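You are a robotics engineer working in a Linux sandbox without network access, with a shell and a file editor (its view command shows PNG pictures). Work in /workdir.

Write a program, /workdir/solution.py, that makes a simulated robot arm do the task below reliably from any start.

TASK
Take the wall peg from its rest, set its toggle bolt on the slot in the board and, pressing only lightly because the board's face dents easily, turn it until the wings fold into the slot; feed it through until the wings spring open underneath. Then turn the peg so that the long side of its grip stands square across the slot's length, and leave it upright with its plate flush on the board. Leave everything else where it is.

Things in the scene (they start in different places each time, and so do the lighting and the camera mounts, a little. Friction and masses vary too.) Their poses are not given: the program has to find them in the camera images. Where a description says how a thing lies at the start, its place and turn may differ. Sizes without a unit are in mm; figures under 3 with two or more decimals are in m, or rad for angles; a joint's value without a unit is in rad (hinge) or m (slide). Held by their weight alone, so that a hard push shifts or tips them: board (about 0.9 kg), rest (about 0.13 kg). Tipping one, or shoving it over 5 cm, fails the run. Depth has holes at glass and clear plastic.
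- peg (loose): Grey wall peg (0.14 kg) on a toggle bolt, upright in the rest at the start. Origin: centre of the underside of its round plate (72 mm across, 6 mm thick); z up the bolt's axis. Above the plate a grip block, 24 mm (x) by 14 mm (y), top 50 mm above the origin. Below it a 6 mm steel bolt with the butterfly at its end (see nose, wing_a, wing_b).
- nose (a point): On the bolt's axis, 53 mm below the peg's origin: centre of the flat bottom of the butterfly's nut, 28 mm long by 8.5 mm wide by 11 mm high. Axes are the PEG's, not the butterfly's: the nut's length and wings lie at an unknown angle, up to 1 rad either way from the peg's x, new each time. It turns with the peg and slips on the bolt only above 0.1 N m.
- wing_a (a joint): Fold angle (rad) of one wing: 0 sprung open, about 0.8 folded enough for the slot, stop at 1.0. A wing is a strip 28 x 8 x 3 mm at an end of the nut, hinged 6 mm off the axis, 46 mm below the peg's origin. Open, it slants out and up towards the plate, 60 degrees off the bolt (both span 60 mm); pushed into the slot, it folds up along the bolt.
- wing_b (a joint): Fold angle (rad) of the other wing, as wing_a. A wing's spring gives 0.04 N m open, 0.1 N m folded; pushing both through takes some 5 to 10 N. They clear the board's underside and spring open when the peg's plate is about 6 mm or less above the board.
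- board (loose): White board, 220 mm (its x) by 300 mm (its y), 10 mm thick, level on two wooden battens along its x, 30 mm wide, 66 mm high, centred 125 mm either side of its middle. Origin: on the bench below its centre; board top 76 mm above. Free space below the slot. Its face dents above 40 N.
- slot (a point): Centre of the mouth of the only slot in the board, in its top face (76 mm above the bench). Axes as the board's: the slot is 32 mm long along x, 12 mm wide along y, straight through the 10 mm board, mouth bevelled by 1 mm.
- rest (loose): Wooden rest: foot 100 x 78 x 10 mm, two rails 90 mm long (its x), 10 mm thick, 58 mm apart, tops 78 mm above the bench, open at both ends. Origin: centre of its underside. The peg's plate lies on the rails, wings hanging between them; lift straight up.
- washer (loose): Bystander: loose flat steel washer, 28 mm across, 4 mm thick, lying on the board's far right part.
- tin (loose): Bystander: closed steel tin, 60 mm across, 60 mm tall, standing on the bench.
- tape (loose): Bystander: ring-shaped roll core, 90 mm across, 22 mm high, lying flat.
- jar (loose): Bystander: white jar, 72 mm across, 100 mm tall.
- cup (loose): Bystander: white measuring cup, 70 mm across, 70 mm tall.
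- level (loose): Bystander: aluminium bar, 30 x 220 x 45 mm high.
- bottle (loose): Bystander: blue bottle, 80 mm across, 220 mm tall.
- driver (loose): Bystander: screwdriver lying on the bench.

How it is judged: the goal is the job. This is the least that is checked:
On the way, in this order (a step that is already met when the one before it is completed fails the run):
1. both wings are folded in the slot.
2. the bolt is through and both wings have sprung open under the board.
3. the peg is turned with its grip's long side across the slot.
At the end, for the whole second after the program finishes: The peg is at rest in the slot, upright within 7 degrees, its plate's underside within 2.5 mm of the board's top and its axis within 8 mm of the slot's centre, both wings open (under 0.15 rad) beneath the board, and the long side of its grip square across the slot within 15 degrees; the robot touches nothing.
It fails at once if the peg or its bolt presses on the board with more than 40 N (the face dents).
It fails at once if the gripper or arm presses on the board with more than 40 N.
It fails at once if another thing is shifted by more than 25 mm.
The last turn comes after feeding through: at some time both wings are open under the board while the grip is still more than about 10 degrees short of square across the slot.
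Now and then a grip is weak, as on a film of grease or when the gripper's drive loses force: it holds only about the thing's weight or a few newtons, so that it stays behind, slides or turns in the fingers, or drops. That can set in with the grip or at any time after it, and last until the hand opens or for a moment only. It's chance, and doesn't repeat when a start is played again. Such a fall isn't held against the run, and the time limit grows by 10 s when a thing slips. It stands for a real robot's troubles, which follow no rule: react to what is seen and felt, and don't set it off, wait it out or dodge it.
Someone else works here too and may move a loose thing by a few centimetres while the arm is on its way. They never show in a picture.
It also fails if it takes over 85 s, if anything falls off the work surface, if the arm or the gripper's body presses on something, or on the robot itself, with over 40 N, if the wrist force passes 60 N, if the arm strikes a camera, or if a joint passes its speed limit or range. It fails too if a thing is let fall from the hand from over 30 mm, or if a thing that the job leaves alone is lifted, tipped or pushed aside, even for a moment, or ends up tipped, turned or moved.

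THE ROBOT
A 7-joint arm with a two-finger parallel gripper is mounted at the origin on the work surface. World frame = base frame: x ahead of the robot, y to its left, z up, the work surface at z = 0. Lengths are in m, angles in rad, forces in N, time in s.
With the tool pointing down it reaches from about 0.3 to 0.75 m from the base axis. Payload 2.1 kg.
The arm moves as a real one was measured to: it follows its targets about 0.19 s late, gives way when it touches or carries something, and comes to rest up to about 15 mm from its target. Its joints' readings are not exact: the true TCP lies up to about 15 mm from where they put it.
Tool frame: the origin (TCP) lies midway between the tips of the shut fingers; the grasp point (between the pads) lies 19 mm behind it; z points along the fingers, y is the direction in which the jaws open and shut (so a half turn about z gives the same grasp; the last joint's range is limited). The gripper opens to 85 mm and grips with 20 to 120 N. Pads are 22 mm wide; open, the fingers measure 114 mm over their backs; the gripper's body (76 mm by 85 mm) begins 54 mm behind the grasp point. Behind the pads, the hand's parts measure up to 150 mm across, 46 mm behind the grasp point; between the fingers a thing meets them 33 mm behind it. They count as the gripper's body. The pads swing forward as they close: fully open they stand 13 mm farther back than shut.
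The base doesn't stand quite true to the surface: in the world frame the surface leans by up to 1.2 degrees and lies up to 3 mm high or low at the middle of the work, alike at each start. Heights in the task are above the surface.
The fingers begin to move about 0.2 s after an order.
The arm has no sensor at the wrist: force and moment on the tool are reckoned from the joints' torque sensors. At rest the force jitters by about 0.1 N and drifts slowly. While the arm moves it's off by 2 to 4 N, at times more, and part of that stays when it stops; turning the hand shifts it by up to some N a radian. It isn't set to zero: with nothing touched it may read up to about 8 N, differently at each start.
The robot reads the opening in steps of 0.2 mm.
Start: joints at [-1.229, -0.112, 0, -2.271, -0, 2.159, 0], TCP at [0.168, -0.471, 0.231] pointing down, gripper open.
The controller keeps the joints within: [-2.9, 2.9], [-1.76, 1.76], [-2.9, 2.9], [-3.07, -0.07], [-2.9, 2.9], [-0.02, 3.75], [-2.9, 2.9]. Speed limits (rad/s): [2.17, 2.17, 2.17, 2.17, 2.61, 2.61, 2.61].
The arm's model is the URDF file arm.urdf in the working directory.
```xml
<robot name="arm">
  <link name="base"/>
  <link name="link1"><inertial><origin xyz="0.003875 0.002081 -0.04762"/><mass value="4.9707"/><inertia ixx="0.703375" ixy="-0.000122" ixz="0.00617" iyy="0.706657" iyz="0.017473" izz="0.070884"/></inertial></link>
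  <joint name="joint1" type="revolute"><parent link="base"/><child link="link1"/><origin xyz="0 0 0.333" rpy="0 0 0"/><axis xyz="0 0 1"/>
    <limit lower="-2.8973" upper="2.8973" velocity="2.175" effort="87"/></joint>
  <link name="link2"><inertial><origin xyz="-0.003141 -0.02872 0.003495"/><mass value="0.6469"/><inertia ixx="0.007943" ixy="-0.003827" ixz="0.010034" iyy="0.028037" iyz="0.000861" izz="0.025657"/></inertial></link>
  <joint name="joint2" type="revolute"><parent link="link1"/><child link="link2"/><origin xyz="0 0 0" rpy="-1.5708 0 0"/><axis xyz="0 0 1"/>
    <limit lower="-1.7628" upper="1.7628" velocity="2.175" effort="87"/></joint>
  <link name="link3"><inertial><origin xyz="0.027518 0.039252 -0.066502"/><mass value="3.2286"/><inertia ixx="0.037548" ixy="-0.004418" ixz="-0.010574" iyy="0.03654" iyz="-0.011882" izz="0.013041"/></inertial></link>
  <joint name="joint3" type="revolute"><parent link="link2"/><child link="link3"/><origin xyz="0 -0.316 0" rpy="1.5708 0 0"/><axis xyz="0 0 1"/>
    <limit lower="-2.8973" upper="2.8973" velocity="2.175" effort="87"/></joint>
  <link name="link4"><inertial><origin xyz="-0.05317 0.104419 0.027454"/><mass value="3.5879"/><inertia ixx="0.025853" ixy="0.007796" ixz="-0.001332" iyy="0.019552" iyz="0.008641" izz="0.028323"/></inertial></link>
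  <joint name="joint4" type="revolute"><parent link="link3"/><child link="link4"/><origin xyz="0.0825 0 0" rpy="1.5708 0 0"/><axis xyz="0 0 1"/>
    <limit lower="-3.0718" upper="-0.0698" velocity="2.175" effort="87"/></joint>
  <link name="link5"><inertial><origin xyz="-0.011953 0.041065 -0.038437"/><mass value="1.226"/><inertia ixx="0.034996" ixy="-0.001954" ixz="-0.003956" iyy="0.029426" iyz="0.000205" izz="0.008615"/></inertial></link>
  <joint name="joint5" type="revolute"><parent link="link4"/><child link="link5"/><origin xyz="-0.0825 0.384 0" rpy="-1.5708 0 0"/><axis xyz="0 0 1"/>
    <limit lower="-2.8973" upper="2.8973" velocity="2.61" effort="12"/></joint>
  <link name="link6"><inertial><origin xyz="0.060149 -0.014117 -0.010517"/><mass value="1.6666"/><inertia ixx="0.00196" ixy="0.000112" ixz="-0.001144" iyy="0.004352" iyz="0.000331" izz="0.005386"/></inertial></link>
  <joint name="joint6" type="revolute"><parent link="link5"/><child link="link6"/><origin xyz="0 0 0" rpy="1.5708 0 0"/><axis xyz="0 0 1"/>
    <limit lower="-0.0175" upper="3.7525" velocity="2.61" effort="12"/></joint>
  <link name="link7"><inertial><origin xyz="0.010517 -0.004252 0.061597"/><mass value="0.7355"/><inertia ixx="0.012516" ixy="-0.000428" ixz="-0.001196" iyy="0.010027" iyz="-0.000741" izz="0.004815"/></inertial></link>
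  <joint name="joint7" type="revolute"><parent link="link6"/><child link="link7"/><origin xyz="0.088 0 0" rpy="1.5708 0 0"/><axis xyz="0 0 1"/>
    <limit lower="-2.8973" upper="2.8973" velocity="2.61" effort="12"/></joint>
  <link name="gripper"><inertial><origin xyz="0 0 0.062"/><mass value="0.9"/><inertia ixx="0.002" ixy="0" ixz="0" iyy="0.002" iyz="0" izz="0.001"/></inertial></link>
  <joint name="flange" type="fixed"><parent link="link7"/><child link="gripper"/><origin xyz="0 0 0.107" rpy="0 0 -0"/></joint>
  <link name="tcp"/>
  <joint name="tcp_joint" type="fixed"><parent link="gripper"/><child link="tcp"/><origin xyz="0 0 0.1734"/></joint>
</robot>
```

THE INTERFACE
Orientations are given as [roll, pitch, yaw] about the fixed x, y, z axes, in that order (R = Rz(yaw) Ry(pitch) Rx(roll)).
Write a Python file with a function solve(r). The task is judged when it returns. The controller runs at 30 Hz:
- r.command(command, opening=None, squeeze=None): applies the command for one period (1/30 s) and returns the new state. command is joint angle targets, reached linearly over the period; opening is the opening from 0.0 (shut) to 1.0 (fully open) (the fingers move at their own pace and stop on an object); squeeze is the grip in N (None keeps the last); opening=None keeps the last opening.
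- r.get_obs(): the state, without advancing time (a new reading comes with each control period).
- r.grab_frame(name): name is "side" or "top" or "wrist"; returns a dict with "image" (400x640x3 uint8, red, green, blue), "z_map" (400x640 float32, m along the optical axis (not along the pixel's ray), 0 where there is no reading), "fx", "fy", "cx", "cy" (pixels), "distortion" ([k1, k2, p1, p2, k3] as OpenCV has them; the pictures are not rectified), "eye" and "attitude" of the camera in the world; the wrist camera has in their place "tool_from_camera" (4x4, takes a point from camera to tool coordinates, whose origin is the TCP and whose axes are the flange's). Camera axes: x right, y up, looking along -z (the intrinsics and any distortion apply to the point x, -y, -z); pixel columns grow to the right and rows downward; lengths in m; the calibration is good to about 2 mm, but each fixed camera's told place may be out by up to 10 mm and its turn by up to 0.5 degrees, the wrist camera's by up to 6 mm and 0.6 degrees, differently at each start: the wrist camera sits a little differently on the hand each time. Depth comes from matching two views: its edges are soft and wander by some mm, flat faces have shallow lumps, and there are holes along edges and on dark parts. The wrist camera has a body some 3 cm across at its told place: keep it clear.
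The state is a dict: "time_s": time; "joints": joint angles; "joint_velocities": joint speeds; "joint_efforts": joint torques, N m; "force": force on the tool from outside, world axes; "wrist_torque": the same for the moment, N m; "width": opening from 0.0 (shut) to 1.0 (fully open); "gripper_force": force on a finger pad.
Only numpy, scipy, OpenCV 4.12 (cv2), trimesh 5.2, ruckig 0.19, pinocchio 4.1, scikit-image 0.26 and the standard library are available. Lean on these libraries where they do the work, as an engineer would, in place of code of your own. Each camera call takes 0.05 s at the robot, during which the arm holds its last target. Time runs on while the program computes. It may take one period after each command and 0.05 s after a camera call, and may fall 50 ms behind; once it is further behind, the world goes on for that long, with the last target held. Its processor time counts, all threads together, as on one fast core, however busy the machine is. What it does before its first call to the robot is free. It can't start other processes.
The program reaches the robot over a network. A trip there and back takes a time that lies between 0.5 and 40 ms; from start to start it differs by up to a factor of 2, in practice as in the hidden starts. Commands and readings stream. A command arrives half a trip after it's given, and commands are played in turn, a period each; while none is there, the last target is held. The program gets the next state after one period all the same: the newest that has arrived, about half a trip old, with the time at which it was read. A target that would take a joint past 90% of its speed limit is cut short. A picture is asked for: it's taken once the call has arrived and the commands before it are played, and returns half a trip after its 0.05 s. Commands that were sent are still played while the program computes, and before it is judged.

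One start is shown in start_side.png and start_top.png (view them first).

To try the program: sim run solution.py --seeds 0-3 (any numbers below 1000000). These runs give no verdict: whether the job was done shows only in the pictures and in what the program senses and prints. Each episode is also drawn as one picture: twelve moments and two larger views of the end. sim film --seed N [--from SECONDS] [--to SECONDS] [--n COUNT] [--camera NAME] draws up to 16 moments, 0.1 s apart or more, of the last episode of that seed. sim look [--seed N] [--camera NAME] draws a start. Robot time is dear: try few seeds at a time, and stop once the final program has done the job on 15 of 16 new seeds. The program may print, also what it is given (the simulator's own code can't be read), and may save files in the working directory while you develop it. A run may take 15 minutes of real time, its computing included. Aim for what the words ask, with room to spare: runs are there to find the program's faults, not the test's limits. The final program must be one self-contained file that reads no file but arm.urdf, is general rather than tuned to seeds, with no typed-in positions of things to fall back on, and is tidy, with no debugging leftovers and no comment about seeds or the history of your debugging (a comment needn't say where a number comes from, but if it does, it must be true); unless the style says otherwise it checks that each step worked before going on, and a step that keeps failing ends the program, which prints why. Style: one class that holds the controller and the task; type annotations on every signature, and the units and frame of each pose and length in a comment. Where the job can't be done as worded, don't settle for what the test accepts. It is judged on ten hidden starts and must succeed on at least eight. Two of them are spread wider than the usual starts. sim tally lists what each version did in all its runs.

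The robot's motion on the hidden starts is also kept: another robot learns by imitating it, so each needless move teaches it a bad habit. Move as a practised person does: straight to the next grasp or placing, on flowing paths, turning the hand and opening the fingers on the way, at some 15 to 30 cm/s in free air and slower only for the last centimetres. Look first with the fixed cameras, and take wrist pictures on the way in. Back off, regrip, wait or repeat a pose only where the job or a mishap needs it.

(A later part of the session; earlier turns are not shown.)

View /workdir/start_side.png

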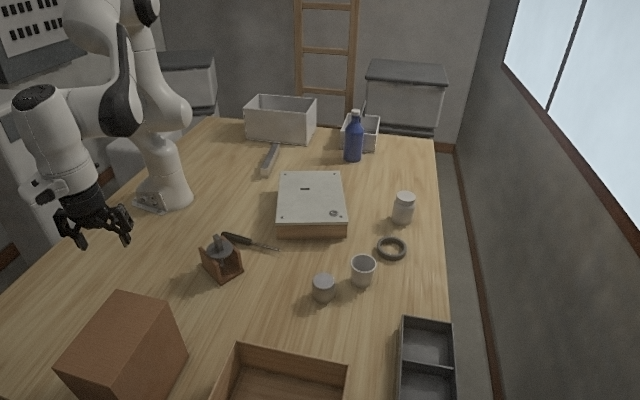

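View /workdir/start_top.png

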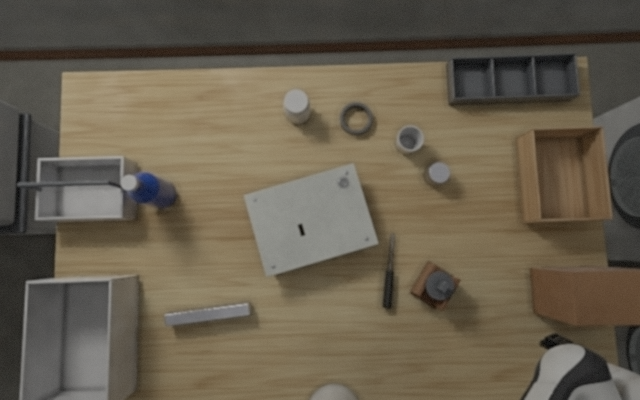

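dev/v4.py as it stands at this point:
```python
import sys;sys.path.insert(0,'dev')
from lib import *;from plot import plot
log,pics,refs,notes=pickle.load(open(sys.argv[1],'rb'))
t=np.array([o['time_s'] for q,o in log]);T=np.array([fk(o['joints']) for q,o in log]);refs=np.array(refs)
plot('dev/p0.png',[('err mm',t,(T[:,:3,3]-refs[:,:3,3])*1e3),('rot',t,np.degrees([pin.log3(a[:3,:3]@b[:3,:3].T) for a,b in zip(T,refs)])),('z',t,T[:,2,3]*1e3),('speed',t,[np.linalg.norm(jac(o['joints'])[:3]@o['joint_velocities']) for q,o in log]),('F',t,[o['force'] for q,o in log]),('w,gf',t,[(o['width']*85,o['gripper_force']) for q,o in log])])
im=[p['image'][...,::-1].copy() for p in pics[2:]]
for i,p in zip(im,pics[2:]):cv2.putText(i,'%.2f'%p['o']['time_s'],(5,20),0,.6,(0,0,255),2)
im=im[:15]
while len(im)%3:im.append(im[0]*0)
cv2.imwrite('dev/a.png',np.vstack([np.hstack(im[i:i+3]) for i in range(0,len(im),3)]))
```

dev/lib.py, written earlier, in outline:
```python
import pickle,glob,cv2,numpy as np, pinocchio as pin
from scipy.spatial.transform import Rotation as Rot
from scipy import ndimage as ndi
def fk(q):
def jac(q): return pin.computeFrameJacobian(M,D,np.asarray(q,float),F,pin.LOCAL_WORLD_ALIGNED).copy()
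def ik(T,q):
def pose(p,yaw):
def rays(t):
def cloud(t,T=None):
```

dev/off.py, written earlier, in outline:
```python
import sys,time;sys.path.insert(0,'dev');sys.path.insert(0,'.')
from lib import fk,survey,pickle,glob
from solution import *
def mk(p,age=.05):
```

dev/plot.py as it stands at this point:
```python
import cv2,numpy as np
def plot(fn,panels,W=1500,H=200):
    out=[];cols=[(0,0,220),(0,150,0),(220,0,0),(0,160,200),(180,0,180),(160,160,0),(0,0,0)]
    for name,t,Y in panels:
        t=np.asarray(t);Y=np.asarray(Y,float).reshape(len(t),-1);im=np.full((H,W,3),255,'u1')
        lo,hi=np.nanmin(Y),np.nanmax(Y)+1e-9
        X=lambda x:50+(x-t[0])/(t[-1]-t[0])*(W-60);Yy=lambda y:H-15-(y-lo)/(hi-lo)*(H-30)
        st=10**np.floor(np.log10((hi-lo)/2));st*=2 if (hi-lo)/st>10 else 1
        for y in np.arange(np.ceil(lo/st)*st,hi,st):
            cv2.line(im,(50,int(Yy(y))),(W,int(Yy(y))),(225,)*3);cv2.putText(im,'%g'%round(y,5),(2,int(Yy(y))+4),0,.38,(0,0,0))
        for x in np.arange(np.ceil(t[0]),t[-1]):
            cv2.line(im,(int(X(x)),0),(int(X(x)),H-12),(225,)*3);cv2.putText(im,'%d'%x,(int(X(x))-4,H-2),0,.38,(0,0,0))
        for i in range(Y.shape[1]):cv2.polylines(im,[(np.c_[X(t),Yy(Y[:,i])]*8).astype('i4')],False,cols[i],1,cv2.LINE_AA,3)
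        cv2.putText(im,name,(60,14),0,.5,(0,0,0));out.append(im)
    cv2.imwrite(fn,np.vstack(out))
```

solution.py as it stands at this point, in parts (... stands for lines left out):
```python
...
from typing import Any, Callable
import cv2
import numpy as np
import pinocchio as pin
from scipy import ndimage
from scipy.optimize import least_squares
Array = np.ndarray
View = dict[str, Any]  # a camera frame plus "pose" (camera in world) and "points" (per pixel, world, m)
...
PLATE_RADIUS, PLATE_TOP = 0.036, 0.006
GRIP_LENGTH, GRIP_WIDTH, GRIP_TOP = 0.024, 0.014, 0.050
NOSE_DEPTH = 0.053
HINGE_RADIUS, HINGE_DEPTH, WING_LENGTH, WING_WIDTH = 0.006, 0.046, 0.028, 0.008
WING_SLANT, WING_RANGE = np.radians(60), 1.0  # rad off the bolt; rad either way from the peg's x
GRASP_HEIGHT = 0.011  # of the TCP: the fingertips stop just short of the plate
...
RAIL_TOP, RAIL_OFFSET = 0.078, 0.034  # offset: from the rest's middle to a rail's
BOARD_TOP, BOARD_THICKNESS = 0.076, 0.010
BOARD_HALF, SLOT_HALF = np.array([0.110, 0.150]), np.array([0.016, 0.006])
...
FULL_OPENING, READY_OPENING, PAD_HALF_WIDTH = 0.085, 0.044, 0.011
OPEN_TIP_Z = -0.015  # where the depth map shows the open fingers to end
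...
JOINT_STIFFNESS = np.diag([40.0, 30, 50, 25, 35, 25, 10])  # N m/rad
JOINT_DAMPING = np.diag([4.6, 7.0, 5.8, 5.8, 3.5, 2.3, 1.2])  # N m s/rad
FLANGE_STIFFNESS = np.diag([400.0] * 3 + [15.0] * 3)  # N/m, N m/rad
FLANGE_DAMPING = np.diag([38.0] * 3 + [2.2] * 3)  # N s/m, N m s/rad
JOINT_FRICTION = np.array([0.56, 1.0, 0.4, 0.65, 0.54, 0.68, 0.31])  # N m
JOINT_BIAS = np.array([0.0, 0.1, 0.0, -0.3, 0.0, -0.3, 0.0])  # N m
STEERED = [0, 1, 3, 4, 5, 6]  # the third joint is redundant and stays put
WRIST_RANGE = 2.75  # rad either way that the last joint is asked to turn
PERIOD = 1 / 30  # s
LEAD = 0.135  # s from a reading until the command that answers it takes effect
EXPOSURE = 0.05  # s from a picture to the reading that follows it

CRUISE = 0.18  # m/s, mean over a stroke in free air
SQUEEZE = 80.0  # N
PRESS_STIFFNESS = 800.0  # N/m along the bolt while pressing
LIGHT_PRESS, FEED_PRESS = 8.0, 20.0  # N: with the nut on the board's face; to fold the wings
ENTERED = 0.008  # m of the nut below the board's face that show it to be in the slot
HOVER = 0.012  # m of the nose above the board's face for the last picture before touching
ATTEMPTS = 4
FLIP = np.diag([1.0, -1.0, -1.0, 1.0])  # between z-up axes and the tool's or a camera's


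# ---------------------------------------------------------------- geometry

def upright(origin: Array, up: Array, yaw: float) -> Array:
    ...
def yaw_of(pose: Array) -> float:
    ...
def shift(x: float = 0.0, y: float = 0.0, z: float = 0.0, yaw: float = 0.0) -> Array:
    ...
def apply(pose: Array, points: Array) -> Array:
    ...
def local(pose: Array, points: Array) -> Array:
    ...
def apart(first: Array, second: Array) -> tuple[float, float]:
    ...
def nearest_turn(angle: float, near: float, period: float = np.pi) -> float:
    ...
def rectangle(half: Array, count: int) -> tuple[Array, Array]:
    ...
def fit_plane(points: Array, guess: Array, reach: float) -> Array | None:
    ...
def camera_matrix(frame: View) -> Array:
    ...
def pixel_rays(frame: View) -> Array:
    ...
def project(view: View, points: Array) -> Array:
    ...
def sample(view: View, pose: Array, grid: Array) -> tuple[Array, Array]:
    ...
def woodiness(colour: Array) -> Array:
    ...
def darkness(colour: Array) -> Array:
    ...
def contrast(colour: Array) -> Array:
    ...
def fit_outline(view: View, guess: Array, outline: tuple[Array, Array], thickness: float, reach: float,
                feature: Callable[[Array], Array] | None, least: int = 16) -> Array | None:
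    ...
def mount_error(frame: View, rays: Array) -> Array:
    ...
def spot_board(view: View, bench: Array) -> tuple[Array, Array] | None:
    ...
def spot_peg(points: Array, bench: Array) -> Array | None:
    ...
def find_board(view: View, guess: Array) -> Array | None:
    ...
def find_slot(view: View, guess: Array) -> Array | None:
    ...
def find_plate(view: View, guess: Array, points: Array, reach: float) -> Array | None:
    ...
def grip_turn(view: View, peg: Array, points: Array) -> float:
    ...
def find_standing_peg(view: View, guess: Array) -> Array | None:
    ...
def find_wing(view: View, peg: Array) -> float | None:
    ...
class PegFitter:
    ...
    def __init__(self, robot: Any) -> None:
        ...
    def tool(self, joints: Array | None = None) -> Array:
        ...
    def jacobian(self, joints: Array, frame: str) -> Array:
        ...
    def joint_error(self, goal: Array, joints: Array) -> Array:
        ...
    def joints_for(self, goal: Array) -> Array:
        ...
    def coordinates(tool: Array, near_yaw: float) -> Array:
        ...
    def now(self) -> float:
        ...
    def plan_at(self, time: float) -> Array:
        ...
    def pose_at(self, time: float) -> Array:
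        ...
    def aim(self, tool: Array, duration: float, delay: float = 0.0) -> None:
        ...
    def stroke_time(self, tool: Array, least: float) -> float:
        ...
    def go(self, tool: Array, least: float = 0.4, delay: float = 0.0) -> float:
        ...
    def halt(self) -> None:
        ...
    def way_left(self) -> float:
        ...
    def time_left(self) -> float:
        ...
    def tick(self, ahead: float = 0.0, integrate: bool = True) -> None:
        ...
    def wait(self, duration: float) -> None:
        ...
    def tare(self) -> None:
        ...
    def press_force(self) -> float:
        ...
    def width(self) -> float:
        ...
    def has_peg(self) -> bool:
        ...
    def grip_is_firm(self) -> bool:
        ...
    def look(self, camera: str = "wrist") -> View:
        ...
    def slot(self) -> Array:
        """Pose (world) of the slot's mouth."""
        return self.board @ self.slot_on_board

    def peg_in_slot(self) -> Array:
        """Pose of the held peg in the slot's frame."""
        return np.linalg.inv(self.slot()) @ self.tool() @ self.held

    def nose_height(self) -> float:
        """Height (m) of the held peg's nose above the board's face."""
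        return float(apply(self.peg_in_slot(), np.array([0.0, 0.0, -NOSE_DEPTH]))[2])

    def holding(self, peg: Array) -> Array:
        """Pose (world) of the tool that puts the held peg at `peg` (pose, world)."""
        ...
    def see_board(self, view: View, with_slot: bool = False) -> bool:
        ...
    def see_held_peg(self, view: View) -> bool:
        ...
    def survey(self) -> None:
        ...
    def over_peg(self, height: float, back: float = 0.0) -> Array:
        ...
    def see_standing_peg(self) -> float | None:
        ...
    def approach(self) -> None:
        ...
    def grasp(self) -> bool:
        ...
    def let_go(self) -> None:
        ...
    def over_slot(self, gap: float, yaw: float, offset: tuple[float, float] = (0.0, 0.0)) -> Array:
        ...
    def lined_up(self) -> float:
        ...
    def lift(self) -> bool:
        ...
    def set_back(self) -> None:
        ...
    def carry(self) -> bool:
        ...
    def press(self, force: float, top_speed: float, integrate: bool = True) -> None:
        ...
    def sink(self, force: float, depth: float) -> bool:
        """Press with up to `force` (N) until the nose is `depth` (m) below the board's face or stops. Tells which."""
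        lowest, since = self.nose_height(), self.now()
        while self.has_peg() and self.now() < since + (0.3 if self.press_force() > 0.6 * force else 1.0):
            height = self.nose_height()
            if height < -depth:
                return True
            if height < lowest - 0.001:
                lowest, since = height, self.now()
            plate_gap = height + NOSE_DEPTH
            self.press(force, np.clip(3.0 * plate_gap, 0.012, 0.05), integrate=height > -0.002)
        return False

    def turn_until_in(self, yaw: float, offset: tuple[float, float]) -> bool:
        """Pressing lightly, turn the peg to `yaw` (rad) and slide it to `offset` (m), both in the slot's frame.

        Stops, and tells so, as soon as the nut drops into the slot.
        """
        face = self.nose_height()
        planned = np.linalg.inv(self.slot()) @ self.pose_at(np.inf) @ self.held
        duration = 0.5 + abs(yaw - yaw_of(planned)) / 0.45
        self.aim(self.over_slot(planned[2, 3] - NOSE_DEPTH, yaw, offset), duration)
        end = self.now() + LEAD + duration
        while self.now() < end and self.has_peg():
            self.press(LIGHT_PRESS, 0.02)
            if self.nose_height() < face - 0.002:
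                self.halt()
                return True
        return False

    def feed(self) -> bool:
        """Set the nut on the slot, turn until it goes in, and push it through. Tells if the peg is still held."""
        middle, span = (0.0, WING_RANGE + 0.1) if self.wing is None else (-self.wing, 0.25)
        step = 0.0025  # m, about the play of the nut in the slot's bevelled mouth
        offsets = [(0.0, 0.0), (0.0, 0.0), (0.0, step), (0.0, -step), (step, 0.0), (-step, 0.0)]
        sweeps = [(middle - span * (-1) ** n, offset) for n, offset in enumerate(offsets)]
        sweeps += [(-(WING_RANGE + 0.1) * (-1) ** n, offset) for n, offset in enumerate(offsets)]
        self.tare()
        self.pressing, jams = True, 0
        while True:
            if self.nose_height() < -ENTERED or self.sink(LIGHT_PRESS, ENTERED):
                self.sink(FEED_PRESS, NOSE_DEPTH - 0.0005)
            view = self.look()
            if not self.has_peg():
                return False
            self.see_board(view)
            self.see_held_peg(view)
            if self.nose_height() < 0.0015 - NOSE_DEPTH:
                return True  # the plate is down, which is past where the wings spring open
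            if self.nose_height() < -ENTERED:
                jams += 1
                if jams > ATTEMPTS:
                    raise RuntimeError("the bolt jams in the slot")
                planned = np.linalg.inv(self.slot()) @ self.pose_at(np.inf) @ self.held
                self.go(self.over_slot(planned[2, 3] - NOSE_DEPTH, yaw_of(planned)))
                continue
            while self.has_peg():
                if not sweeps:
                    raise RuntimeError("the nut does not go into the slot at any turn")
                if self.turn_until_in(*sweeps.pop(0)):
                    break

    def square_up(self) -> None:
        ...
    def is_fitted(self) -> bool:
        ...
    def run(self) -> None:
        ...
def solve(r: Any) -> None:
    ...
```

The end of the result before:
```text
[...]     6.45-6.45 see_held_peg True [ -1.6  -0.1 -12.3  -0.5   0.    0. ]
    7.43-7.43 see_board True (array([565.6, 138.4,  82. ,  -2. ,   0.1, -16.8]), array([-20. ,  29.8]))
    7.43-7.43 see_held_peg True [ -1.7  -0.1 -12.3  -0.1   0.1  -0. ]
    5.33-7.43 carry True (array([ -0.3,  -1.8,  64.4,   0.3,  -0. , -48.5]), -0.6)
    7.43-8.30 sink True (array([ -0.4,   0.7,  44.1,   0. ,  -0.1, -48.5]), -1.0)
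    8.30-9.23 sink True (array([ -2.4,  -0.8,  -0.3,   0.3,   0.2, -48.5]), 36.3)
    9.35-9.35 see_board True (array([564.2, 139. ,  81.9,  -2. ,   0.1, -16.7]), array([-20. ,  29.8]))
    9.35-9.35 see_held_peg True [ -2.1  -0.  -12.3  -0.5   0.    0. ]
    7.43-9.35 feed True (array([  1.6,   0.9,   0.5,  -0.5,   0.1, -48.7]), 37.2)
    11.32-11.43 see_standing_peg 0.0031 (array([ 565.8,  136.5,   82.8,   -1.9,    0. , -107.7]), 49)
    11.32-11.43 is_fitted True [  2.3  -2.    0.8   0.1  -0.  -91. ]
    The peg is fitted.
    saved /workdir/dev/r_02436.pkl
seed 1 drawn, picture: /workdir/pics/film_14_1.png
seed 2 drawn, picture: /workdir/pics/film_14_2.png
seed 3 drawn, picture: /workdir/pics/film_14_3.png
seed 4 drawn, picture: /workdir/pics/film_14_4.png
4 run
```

```bash
cd /workdir; python dev/v4.py dev/r_02436.pkl
```

View /workdir/dev/p0.png

```bash
cd /workdir; cat > dev/v6.py <<'E'
import sys;sys.path.insert(0,'dev')
from lib import *
for f in sys.argv[1:]:
    log,pics,refs,notes=pickle.load(open(f,'rb'));print(f)
    for (q,o),n,r in list(zip(log,notes,refs))[::2]:
        if n[2] and -.0535<n[1]<-.005:print('%.2f h %.1f F %.1f v %.0f'%(o['time_s'],n[1]*1e3,n[0],(jac(o['joints'])@o['joint_velocities'])[2]*1e3),((fk(o['joints'])-r)[:3,3]*1e3).round(1));
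        if n[2] and n[1]<-.0525:break
E
python dev/v6.py dev/r_02436.pkl dev/r_61093.pkl
```

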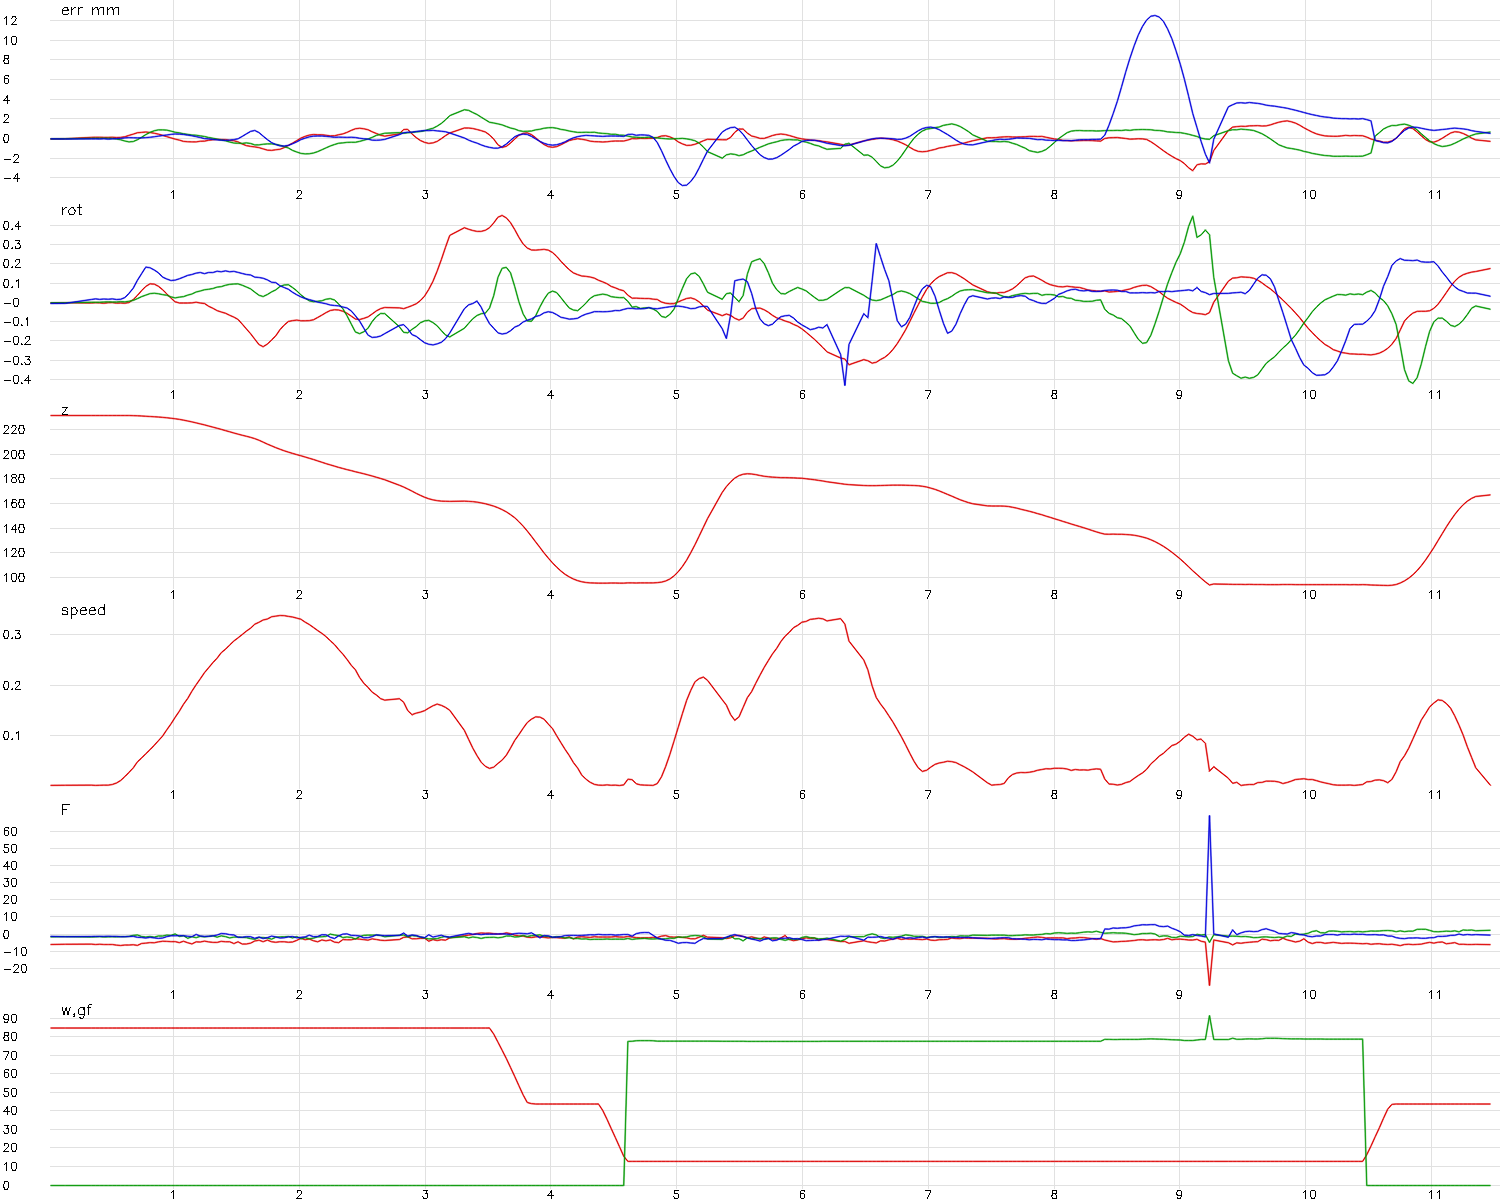

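```text
dev/r_02436.pkl
8.23 h -6.7 F -1.5 v -31 [-0.2  0.8 -0.1]
8.30 h -8.9 F -1.0 v -33 [-0.2  0.8 -0.1]
8.37 h -11.1 F -0.8 v -33 [-0.2  0.8 -0. ]
8.43 h -12.0 F 4.9 v 3 [0.1 0.9 1.4]
8.50 h -12.0 F 5.5 v -1 [0.1 0.9 3.8]
8.57 h -12.2 F 5.7 v -6 [0.  0.9 6.8]
8.63 h -12.9 F 6.4 v -14 [-0.   0.9  9.5]
8.70 h -14.2 F 7.2 v -26 [-0.   1.  11.5]
8.77 h -16.5 F 7.4 v -43 [-0.3  0.9 12.5]
8.83 h -19.8 F 7.0 v -58 [-0.9  0.9 12.4]
8.90 h -24.2 F 6.4 v -72 [-1.5  0.7 11.2]
8.97 h -29.3 F 4.9 v -83 [-2.   0.7  9. ]
9.03 h -35.1 F 2.3 v -96 [-2.5  0.6  6.1]
9.10 h -41.7 F 1.4 v -99 [-3.2  0.4  2.6]
9.17 h -47.8 F 1.0 v -93 [-2.6  0.1 -0.3]
9.23 h -53.3 F 36.3 v -5 [-2.3 -0.  -2.4]
dev/r_61093.pkl
8.23 h -6.6 F -0.0 v -28 [ 0.3 -0.9 -0.1]
8.30 h -8.4 F -0.3 v -28 [ 0.2 -0.9 -0.1]
8.37 h -10.3 F -0.4 v -27 [ 0.2 -0.8 -0.1]
8.43 h -11.8 F 3.6 v -12 [ 0.1 -0.9  0.2]
8.50 h -12.3 F 6.1 v -6 [ 0.3 -0.8  1.9]
8.57 h -12.7 F 6.6 v -8 [ 0.5 -0.8  4.7]
8.63 h -13.5 F 7.2 v -15 [ 0.6 -0.8  7.2]
8.70 h -14.8 F 7.9 v -24 [ 0.5 -0.7  9.2]
8.77 h -16.8 F 7.0 v -36 [-0.1 -0.7 10.4]
8.83 h -19.5 F 7.0 v -46 [-0.7 -0.8 10.8]
8.90 h -23.0 F 6.2 v -56 [-1.2 -0.9 10.2]
8.97 h -27.1 F 4.2 v -69 [-1.6 -1.   8.9]
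9.03 h -31.9 F 3.1 v -74 [-2.  -1.   7.1]
9.10 h -37.3 F 1.1 v -87 [-2.6 -1.1  4.9]
9.17 h -42.9 F -0.5 v -78 [-3.1 -1.2  2.4]
9.23 h -48.1 F -0.9 v -77 [-2.3 -1.1  0.6]
9.30 h -52.8 F -1.6 v -60 [-1.9 -1.  -0.7]
```

```bash
cd /workdir; python - <<'E'
s=open('solution.py').read()
def rep(a,b):
    global s
    assert s.count(a)==1,a
    s=s.replace(a,b)
rep('''            plate_gap = height + NOSE_DEPTH
            self.press(force, np.clip(3.0 * plate_gap, 0.012, 0.05), integrate=height > -0.002)
''','''            # The plan runs ahead of a peg that meets resistance, so the plate's landing is timed by the plan.
            plate_gap = self.planned_in_slot()[2, 3]
            top_speed = TOUCH_SPEED if height > -0.003 else np.clip(2.5 * (plate_gap - 0.001), 0.010, 0.04)
            self.press(force, top_speed, integrate=height > -0.002)
''')
rep('''    def nose_height''','''    def planned_in_slot(self) -> Array:
        """Pose of the held peg in the slot's frame at the end of the plan."""
        return np.linalg.inv(self.slot()) @ self.pose_at(np.inf) @ self.held

    def nose_height''')
s=s.replace("planned = np.linalg.inv(self.slot()) @ self.pose_at(np.inf) @ self.held","planned = self.planned_in_slot()")
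rep("SQUEEZE = 80","TOUCH_SPEED = 0.022  # m/s, of the nose on its way to the board's face\nSQUEEZE = 80")
rep("self.press(LIGHT_PRESS, 0.02)","self.press(LIGHT_PRESS, TOUCH_SPEED)")
rep("HOVER = 0.012","HOVER = 0.010")
open('solution.py','w').write(s)
E
echo '{"wing":0.3}' > dev/cfg.json; sim run dev/dbg.py --seeds 5; echo '{"wing":null}' > dev/cfg.json; sim run dev/dbg.py --seeds 6;echo '{"off":[0,0.0035]}' > dev/cfg.json; sim run dev/dbg.py --seeds 7;echo '{"off":[-0.004,0]}' > dev/cfg.json; sim run dev/dbg.py --seeds 8
```

```text
seed 5: ran (17.56 s, 0.07 s of it while the program computed)
  peaks (forces smoothed over 0.04 s; joint_speed as a share of its limit): {'wrist_N': 7.96, 'joint_speed': 0.72}
  printed:
    2.14-3.82 grasp True (13.0, 78, 0)
    3.82-4.53 lift True -2
    4.53-7.23 carry True (array([ 0.7,  0.5, 63.7,  0.3,  0. ,  1.7]), -1.8)
    7.80-8.77 sink False (array([  0.3,   0.1,  53. ,  -0.1,   0. , -15.4]), 5.5)
    8.88-10.07 turn_until_in False (array([  0.6,  -0.6,  53. ,  -0.1,   0.1, -29.7]), 6.7)
    10.07-11.41 turn_until_in True (array([-0.8, -0.5, 50.4,  0.2,  0. , -4.4]), 1.2)
    11.41-11.54 sink True (array([-2. , -0.2, 43.6,  0.5,  0.1, -2.3]), 0.9)
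    11.54-13.38 sink True (array([-1.3,  0.3,  0.2,  0.2,  0. , -1.4]), 3.0)
    7.80-13.48 feed True (array([ 1.8, -0.2,  0.2, -0. , -0.1, -1.6]), 3.0)
    16.08-16.20 is_fitted True [  1.8   0.6   0.7  -0.2   0.1 -89. ]
    The peg is fitted.
    saved /workdir/dev/r_29083.pkl
seed 5 drawn, picture: /workdir/pics/film_15_5.png
1 run
seed 6: ran (15.97 s, 0.08 s of it while the program computed)
  peaks (forces smoothed over 0.04 s; joint_speed as a share of its limit): {'wrist_N': 7.15, 'joint_speed': 0.73}
  printed:
    2.32-3.98 grasp True (13.0, 78, -34)
    3.98-4.69 lift True -34
    4.69-7.11 carry True (array([ 0.4,  0. , 63.6,  0.2,  0.1, 33.5]), -1.1)
    7.67-8.64 sink False (array([ 0.5,  0.1, 52.8, -0.1, -0. , 57.3]), 5.1)
    8.76-10.39 turn_until_in True (array([-1.5, -0.5, 49.5,  0.2,  0.1, 39.2]), 1.5)
    10.39-10.49 sink True (array([-3.6, -0.9, 43.9,  0.7,  0.2, 36.1]), 0.6)
    10.49-12.29 sink True (array([-1.5, -0.4,  0.2,  0.3,  0.1, 32. ]), 0.1)
    7.67-12.41 feed True (array([ 2.8, -0.6,  0.2,  0.2, -0.1, 31.6]), 0.7)
    14.47-14.60 is_fitted True [ 1.3 -0.5  0.7  0.1 -0.2 90. ]
    The peg is fitted.
    saved /workdir/dev/r_57638.pkl
seed 6 drawn, picture: /workdir/pics/film_16_6.png
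1 run
seed 7: ran (22.17 s, 0.16 s of it while the program computed)
  peaks (forces smoothed over 0.04 s; joint_speed as a share of its limit): {'wrist_N': 10.08, 'joint_speed': 0.7}
  printed:
    2.37-4.03 grasp True (13.0, 80, 32)
    4.03-4.75 lift True 32
    4.75-7.58 carry True (array([ -0.3,   1.6,  63.5,   0.1,   0.1, -31.6]), 0.3)
    8.14-9.18 sink False (array([  0.9,   1. ,  52.5,  -0.2,  -0. , -31.4]), 4.9)
    9.30-10.50 turn_until_in False (array([  0.2,  -1.7,  52.4,   0. ,   0.1, -46. ]), 6.8)
    10.50-12.27 turn_until_in False (array([ -0.2,  -0.1,  52.6,  -0. ,  -0. , -17.2]), 7.5)
    12.27-14.03 turn_until_in False (array([ -0.6,   2.3,  52.7,   0.1,   0. , -45.9]), 7.5)
    14.03-15.80 turn_until_in False (array([  1. ,  -1.2,  52.5,  -0.1,  -0.1, -17.2]), 7.9)
    15.80-16.80 turn_until_in True (array([ -1.4,  -2.9,  48.8,   0.5,   0.2, -33.6]), -1.1)
    16.80-16.87 sink True (array([ -2.4,  -4.3,  43.5,   0.8,   0.5, -35.8]), -1.6)
    16.87-18.57 sink True (array([  0.7,  -2.1,   0.4,   0.3,   0.2, -40.8]), -1.4)
    8.14-18.69 feed True (array([  3.2,  -1.8,   0.3,   0.2,   0.1, -41. ]), 1.7)
    20.66-20.79 is_fitted True [  1.2  -3.1   1.1   0.2   0.2 -90. ]
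    The peg is fitted.
    saved /workdir/dev/r_45056.pkl
seed 7 drawn, picture: /workdir/pics/film_17_7.png
1 run
seed 8: ran (50.12 s, 0.07 s of it while the program computed)
  peaks (forces smoothed over 0.04 s; joint_speed as a share of its limit): {'wrist_N': 7.8, 'joint_speed': 0.33}
  printed:
    2.01-3.65 grasp True (13.0, 78, 12)
    3.65-4.36 lift True 10
    4.36-6.49 carry True (array([  0.4,  -0.7,  64.4,   0.3,   0.1, -10. ]), -1.5)
    7.06-8.03 sink False (array([ 1.3, -0.6, 52.5, -0.2,  0.1, -9.8]), 6.1)
    8.14-8.74 turn_until_in True (array([  0.2,  -0.5,  50.5,   0.8,  -0.2, -15.7]), 7.5)
    8.74-9.04 sink False (array([ -0.4,   0.7,  50.3,   0.3,  -0.3, -21.3]), 6.5)
    9.16-10.79 turn_until_in False (array([-0.4, -0.3, 51.4,  0. ,  0.1,  4.3]), 8.5)
    10.79-12.56 turn_until_in False (array([ -0.2,   1.6,  51.4,   0.1,   0. , -24. ]), 8.8)
    12.56-14.32 turn_until_in False (array([ 0.3, -0.8, 51.3, -0. , -0.1,  4.2]), 7.5)
    14.32-16.09 turn_until_in False (array([  2.5,  -0.7,  50.9,  -0. ,   0. , -24. ]), 7.8)
    16.09-17.86 turn_until_in False (array([-2.7, -0.4, 51.4,  0. ,  0. ,  4.2]), 7.8)
    17.86-21.12 turn_until_in False (array([  0.1,   0.2,  51.5,  -0. ,   0. , -62.8]), 8.4)
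    21.12-26.66 turn_until_in False (array([-0.8,  0.7, 51.7,  0.1, -0. , 62.9]), 7.8)
    26.66-32.19 turn_until_in False (array([ -0.7,   2.9,  51.8,   0.1,   0. , -62.9]), 7.9)
    32.19-37.73 turn_until_in False (array([-0.7, -2.3, 51.8,  0.1, -0. , 62.9]), 7.5)
    37.73-43.26 turn_until_in False (array([  1.8,   0.3,  51.5,   0.1,   0. , -62.9]), 8.3)
    43.26-48.79 turn_until_in False (array([-3.4,  0.7, 51.6,  0.1, -0. , 62.9]), 7.7)
    GIVE UP the nut does not go into the slot at any turn
    saved /workdir/dev/r_42200.pkl
seed 8 drawn, picture: /workdir/pics/film_18_8.png
1 run
```

```bash
cd /workdir; cat > dev/off4.py <<'E'
from off import *
from plot import plot
log,pics,refs,notes=pickle.load(open(sys.argv[1],'rb'))
me=mount_error(pics[0],pixel_rays(pics[0]));B=None;ims=[]
for p in pics[2:]:
    if p['o']['width']>.3:continue
    p['tool_from_camera']=shift(*-me)@p['tool_from_camera'];v=mk(p);H=FLIP@shift(z=-.011)
    P=v['points'][::2,::2].reshape(-1,3);P=P[local(v['tool'],P)[:,2]>.001];q=find_plate(v,v['tool']@H,P,.004)
    if q is None:print('noplate');continue
    g=local(q,v['points'].reshape(-1,3));g=g[(abs(g[:,1])<.004)&(abs(g[:,0]+.012)<.004)&(g[:,2]>.012)&(g[:,2]<.044)]
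    w=find_wing(v,q);B=find_board(v,shift(*refs[-1][:2,3],.083,float(sys.argv[2]))@shift(.02,-.03))
    print('%.2f'%p['o']['time_s'],ds(FLIP@np.linalg.inv(v['tool'])@q),'endface',np.polyfit(g[:,2]-.028,g[:,0],1)*[57.3,1e3],w and round(np.degrees(w)),None if B is None else (ds(B@shift(-.02,.03)),local(B@shift(-.02,.03),apply(q,np.array([0,0,-.053])))*1e3))
    ims.append(cv2.resize(p['image'][160:280,260:400,::-1],None,fx=3,fy=3))
cv2.imwrite('dev/a.png',np.hstack(ims[-4:]))
E
python dev/off4.py dev/r_57638.pkl 0;python dev/off4.py dev/r_45056.pkl 0; python dev/off4.py dev/r_42200.pkl 0; sim film --seed 8 --from 7.5 --to 48 --n 12 --camera wrist
```

```text
4.69 [ -1.7   -0.12 -11.9   -0.27   0.25  -0.  ] endface [  1.34 -11.93] None None
5.91 [ -1.63  -0.14 -11.92  -0.16   0.09   0.  ] endface [  0.82 -12.04] None (array([628.59,  54.2 ,  81.89,  -2.01,   0.62,  -5.29]), array([  -6.51, -133.81,   37.48]))
6.12 [ -1.54  -0.08 -11.93  -0.2    0.15  -0.  ] endface [  0.58 -12.02] None (array([629.42,  55.36,  83.15,  -2.11,   0.4 ,  -5.29]), array([ -9.81, -73.33,  37.26]))
7.11 [ -1.57  -0.16 -11.93  -0.11   0.16  -0.  ] endface [  0.7  -12.05] None (array([629.62,  56.75,  83.58,  -2.21,   0.24,  -5.24]), array([ 0.14, -0.36, 11.46]))
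8.76 [ -1.52  -0.13 -11.94  -0.11   0.12  -0.  ] endface [  1.4  -12.08] None (array([629.06,  57.2 ,  83.51,  -2.15,   0.13,  -5.24]), array([ 1.05, -0.56, -0.17]))
12.41 [ -1.72  -0.24 -11.95  -0.17   0.08  -0.  ] endface [  0.88 -11.92] None (array([625.31,  57.61,  83.23,  -2.17,   0.23,  -4.92]), array([  2.41,  -0.87, -52.82]))
4.75 [ -0.92  -0.12 -11.53  -0.12  -0.09   0.  ] endface [  1.36 -12.33] None None
6.35 [ -1.06   0.05 -11.54  -0.15  -0.15   0.  ] endface [  0.74 -12.16] None (array([636.59, 178.9 ,  83.5 ,  -2.3 ,   0.26, -11.14]), array([   5.01, -137.05,   36.88]))
6.58 [ -1.23  -0.04 -11.56  -0.1   -0.12  -0.  ] endface [  0.46 -11.99] None (array([637.12, 179.08,  84.1 ,  -2.32,   0.16, -11.12]), array([ -4.05, -76.8 ,  35.69]))
7.58 [ -1.25  -0.11 -11.56  -0.14  -0.17   0.  ] endface [  0.74 -11.88] None (array([637.12, 178.85,  84.38,  -2.41,   0.08, -11.02]), array([-0.53,  1.5 , 11.15]))
9.30 [ -1.11  -0.02 -11.5   -0.15  -0.09  -0.  ] endface [  1.19 -12.08] None (array([636.55, 178.92,  84.16,  -2.34,   0.08, -11.01]), array([ 1.65,  4.57, -0.27]))
18.69 [ -1.63  -0.24 -11.55  -0.13  -0.08   0.  ] endface [  0.52 -11.55] None (array([634.21, 179.48,  83.79,  -2.35,   0.12, -10.85]), array([  2.71,   1.59, -52.74]))
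4.36 [ -1.28   0.16 -11.9   -0.38  -0.35  -0.  ] endface [ -0.26 -12.13] 10 (array([548.77, 105.23,  79.64,  -1.66,   0.65,  11.17]), array([-136.85, -324.65,    6.18]))
5.27 [ -1.39   0.29 -11.95  -0.52  -0.28  -0.  ] endface [ -0.81 -11.89] 10 None
5.51 [ -1.33   0.34 -11.94  -0.5   -0.28  -0.  ] endface [ -0.26 -12.05] 9 (array([550.68, 110.99,  83.2 ,  -2.01,  -0.27,  11.03]), array([-36.53, -69.86,  38.34]))
6.49 [ -1.27   0.33 -11.99  -0.38  -0.31   0.  ] endface [ -0.66 -12.14] 11 (array([549.9 , 111.23,  82.42,  -2.06,  -0.48,  11.06]), array([ 0.02, -1.21, 11.99]))
8.14 [ -2.14   0.31 -11.57   0.91  -0.38  -0.  ] endface [ -0.15 -11.92] 10 (array([549.39, 111.21,  82.71,  -2.  ,  -0.48,  11.05]), array([-4.21, -0.65, -0.42]))
9.16 [-1.51  0.24 -9.2   1.78 -0.3   0.  ] endface [  0.25 -11.98] 9 (array([549.5 , 111.27,  82.76,  -2.07,  -0.46,  11.08]), array([-5.39,  0.57, -0.44]))
picture: /workdir/pics/part_0_8.png
```

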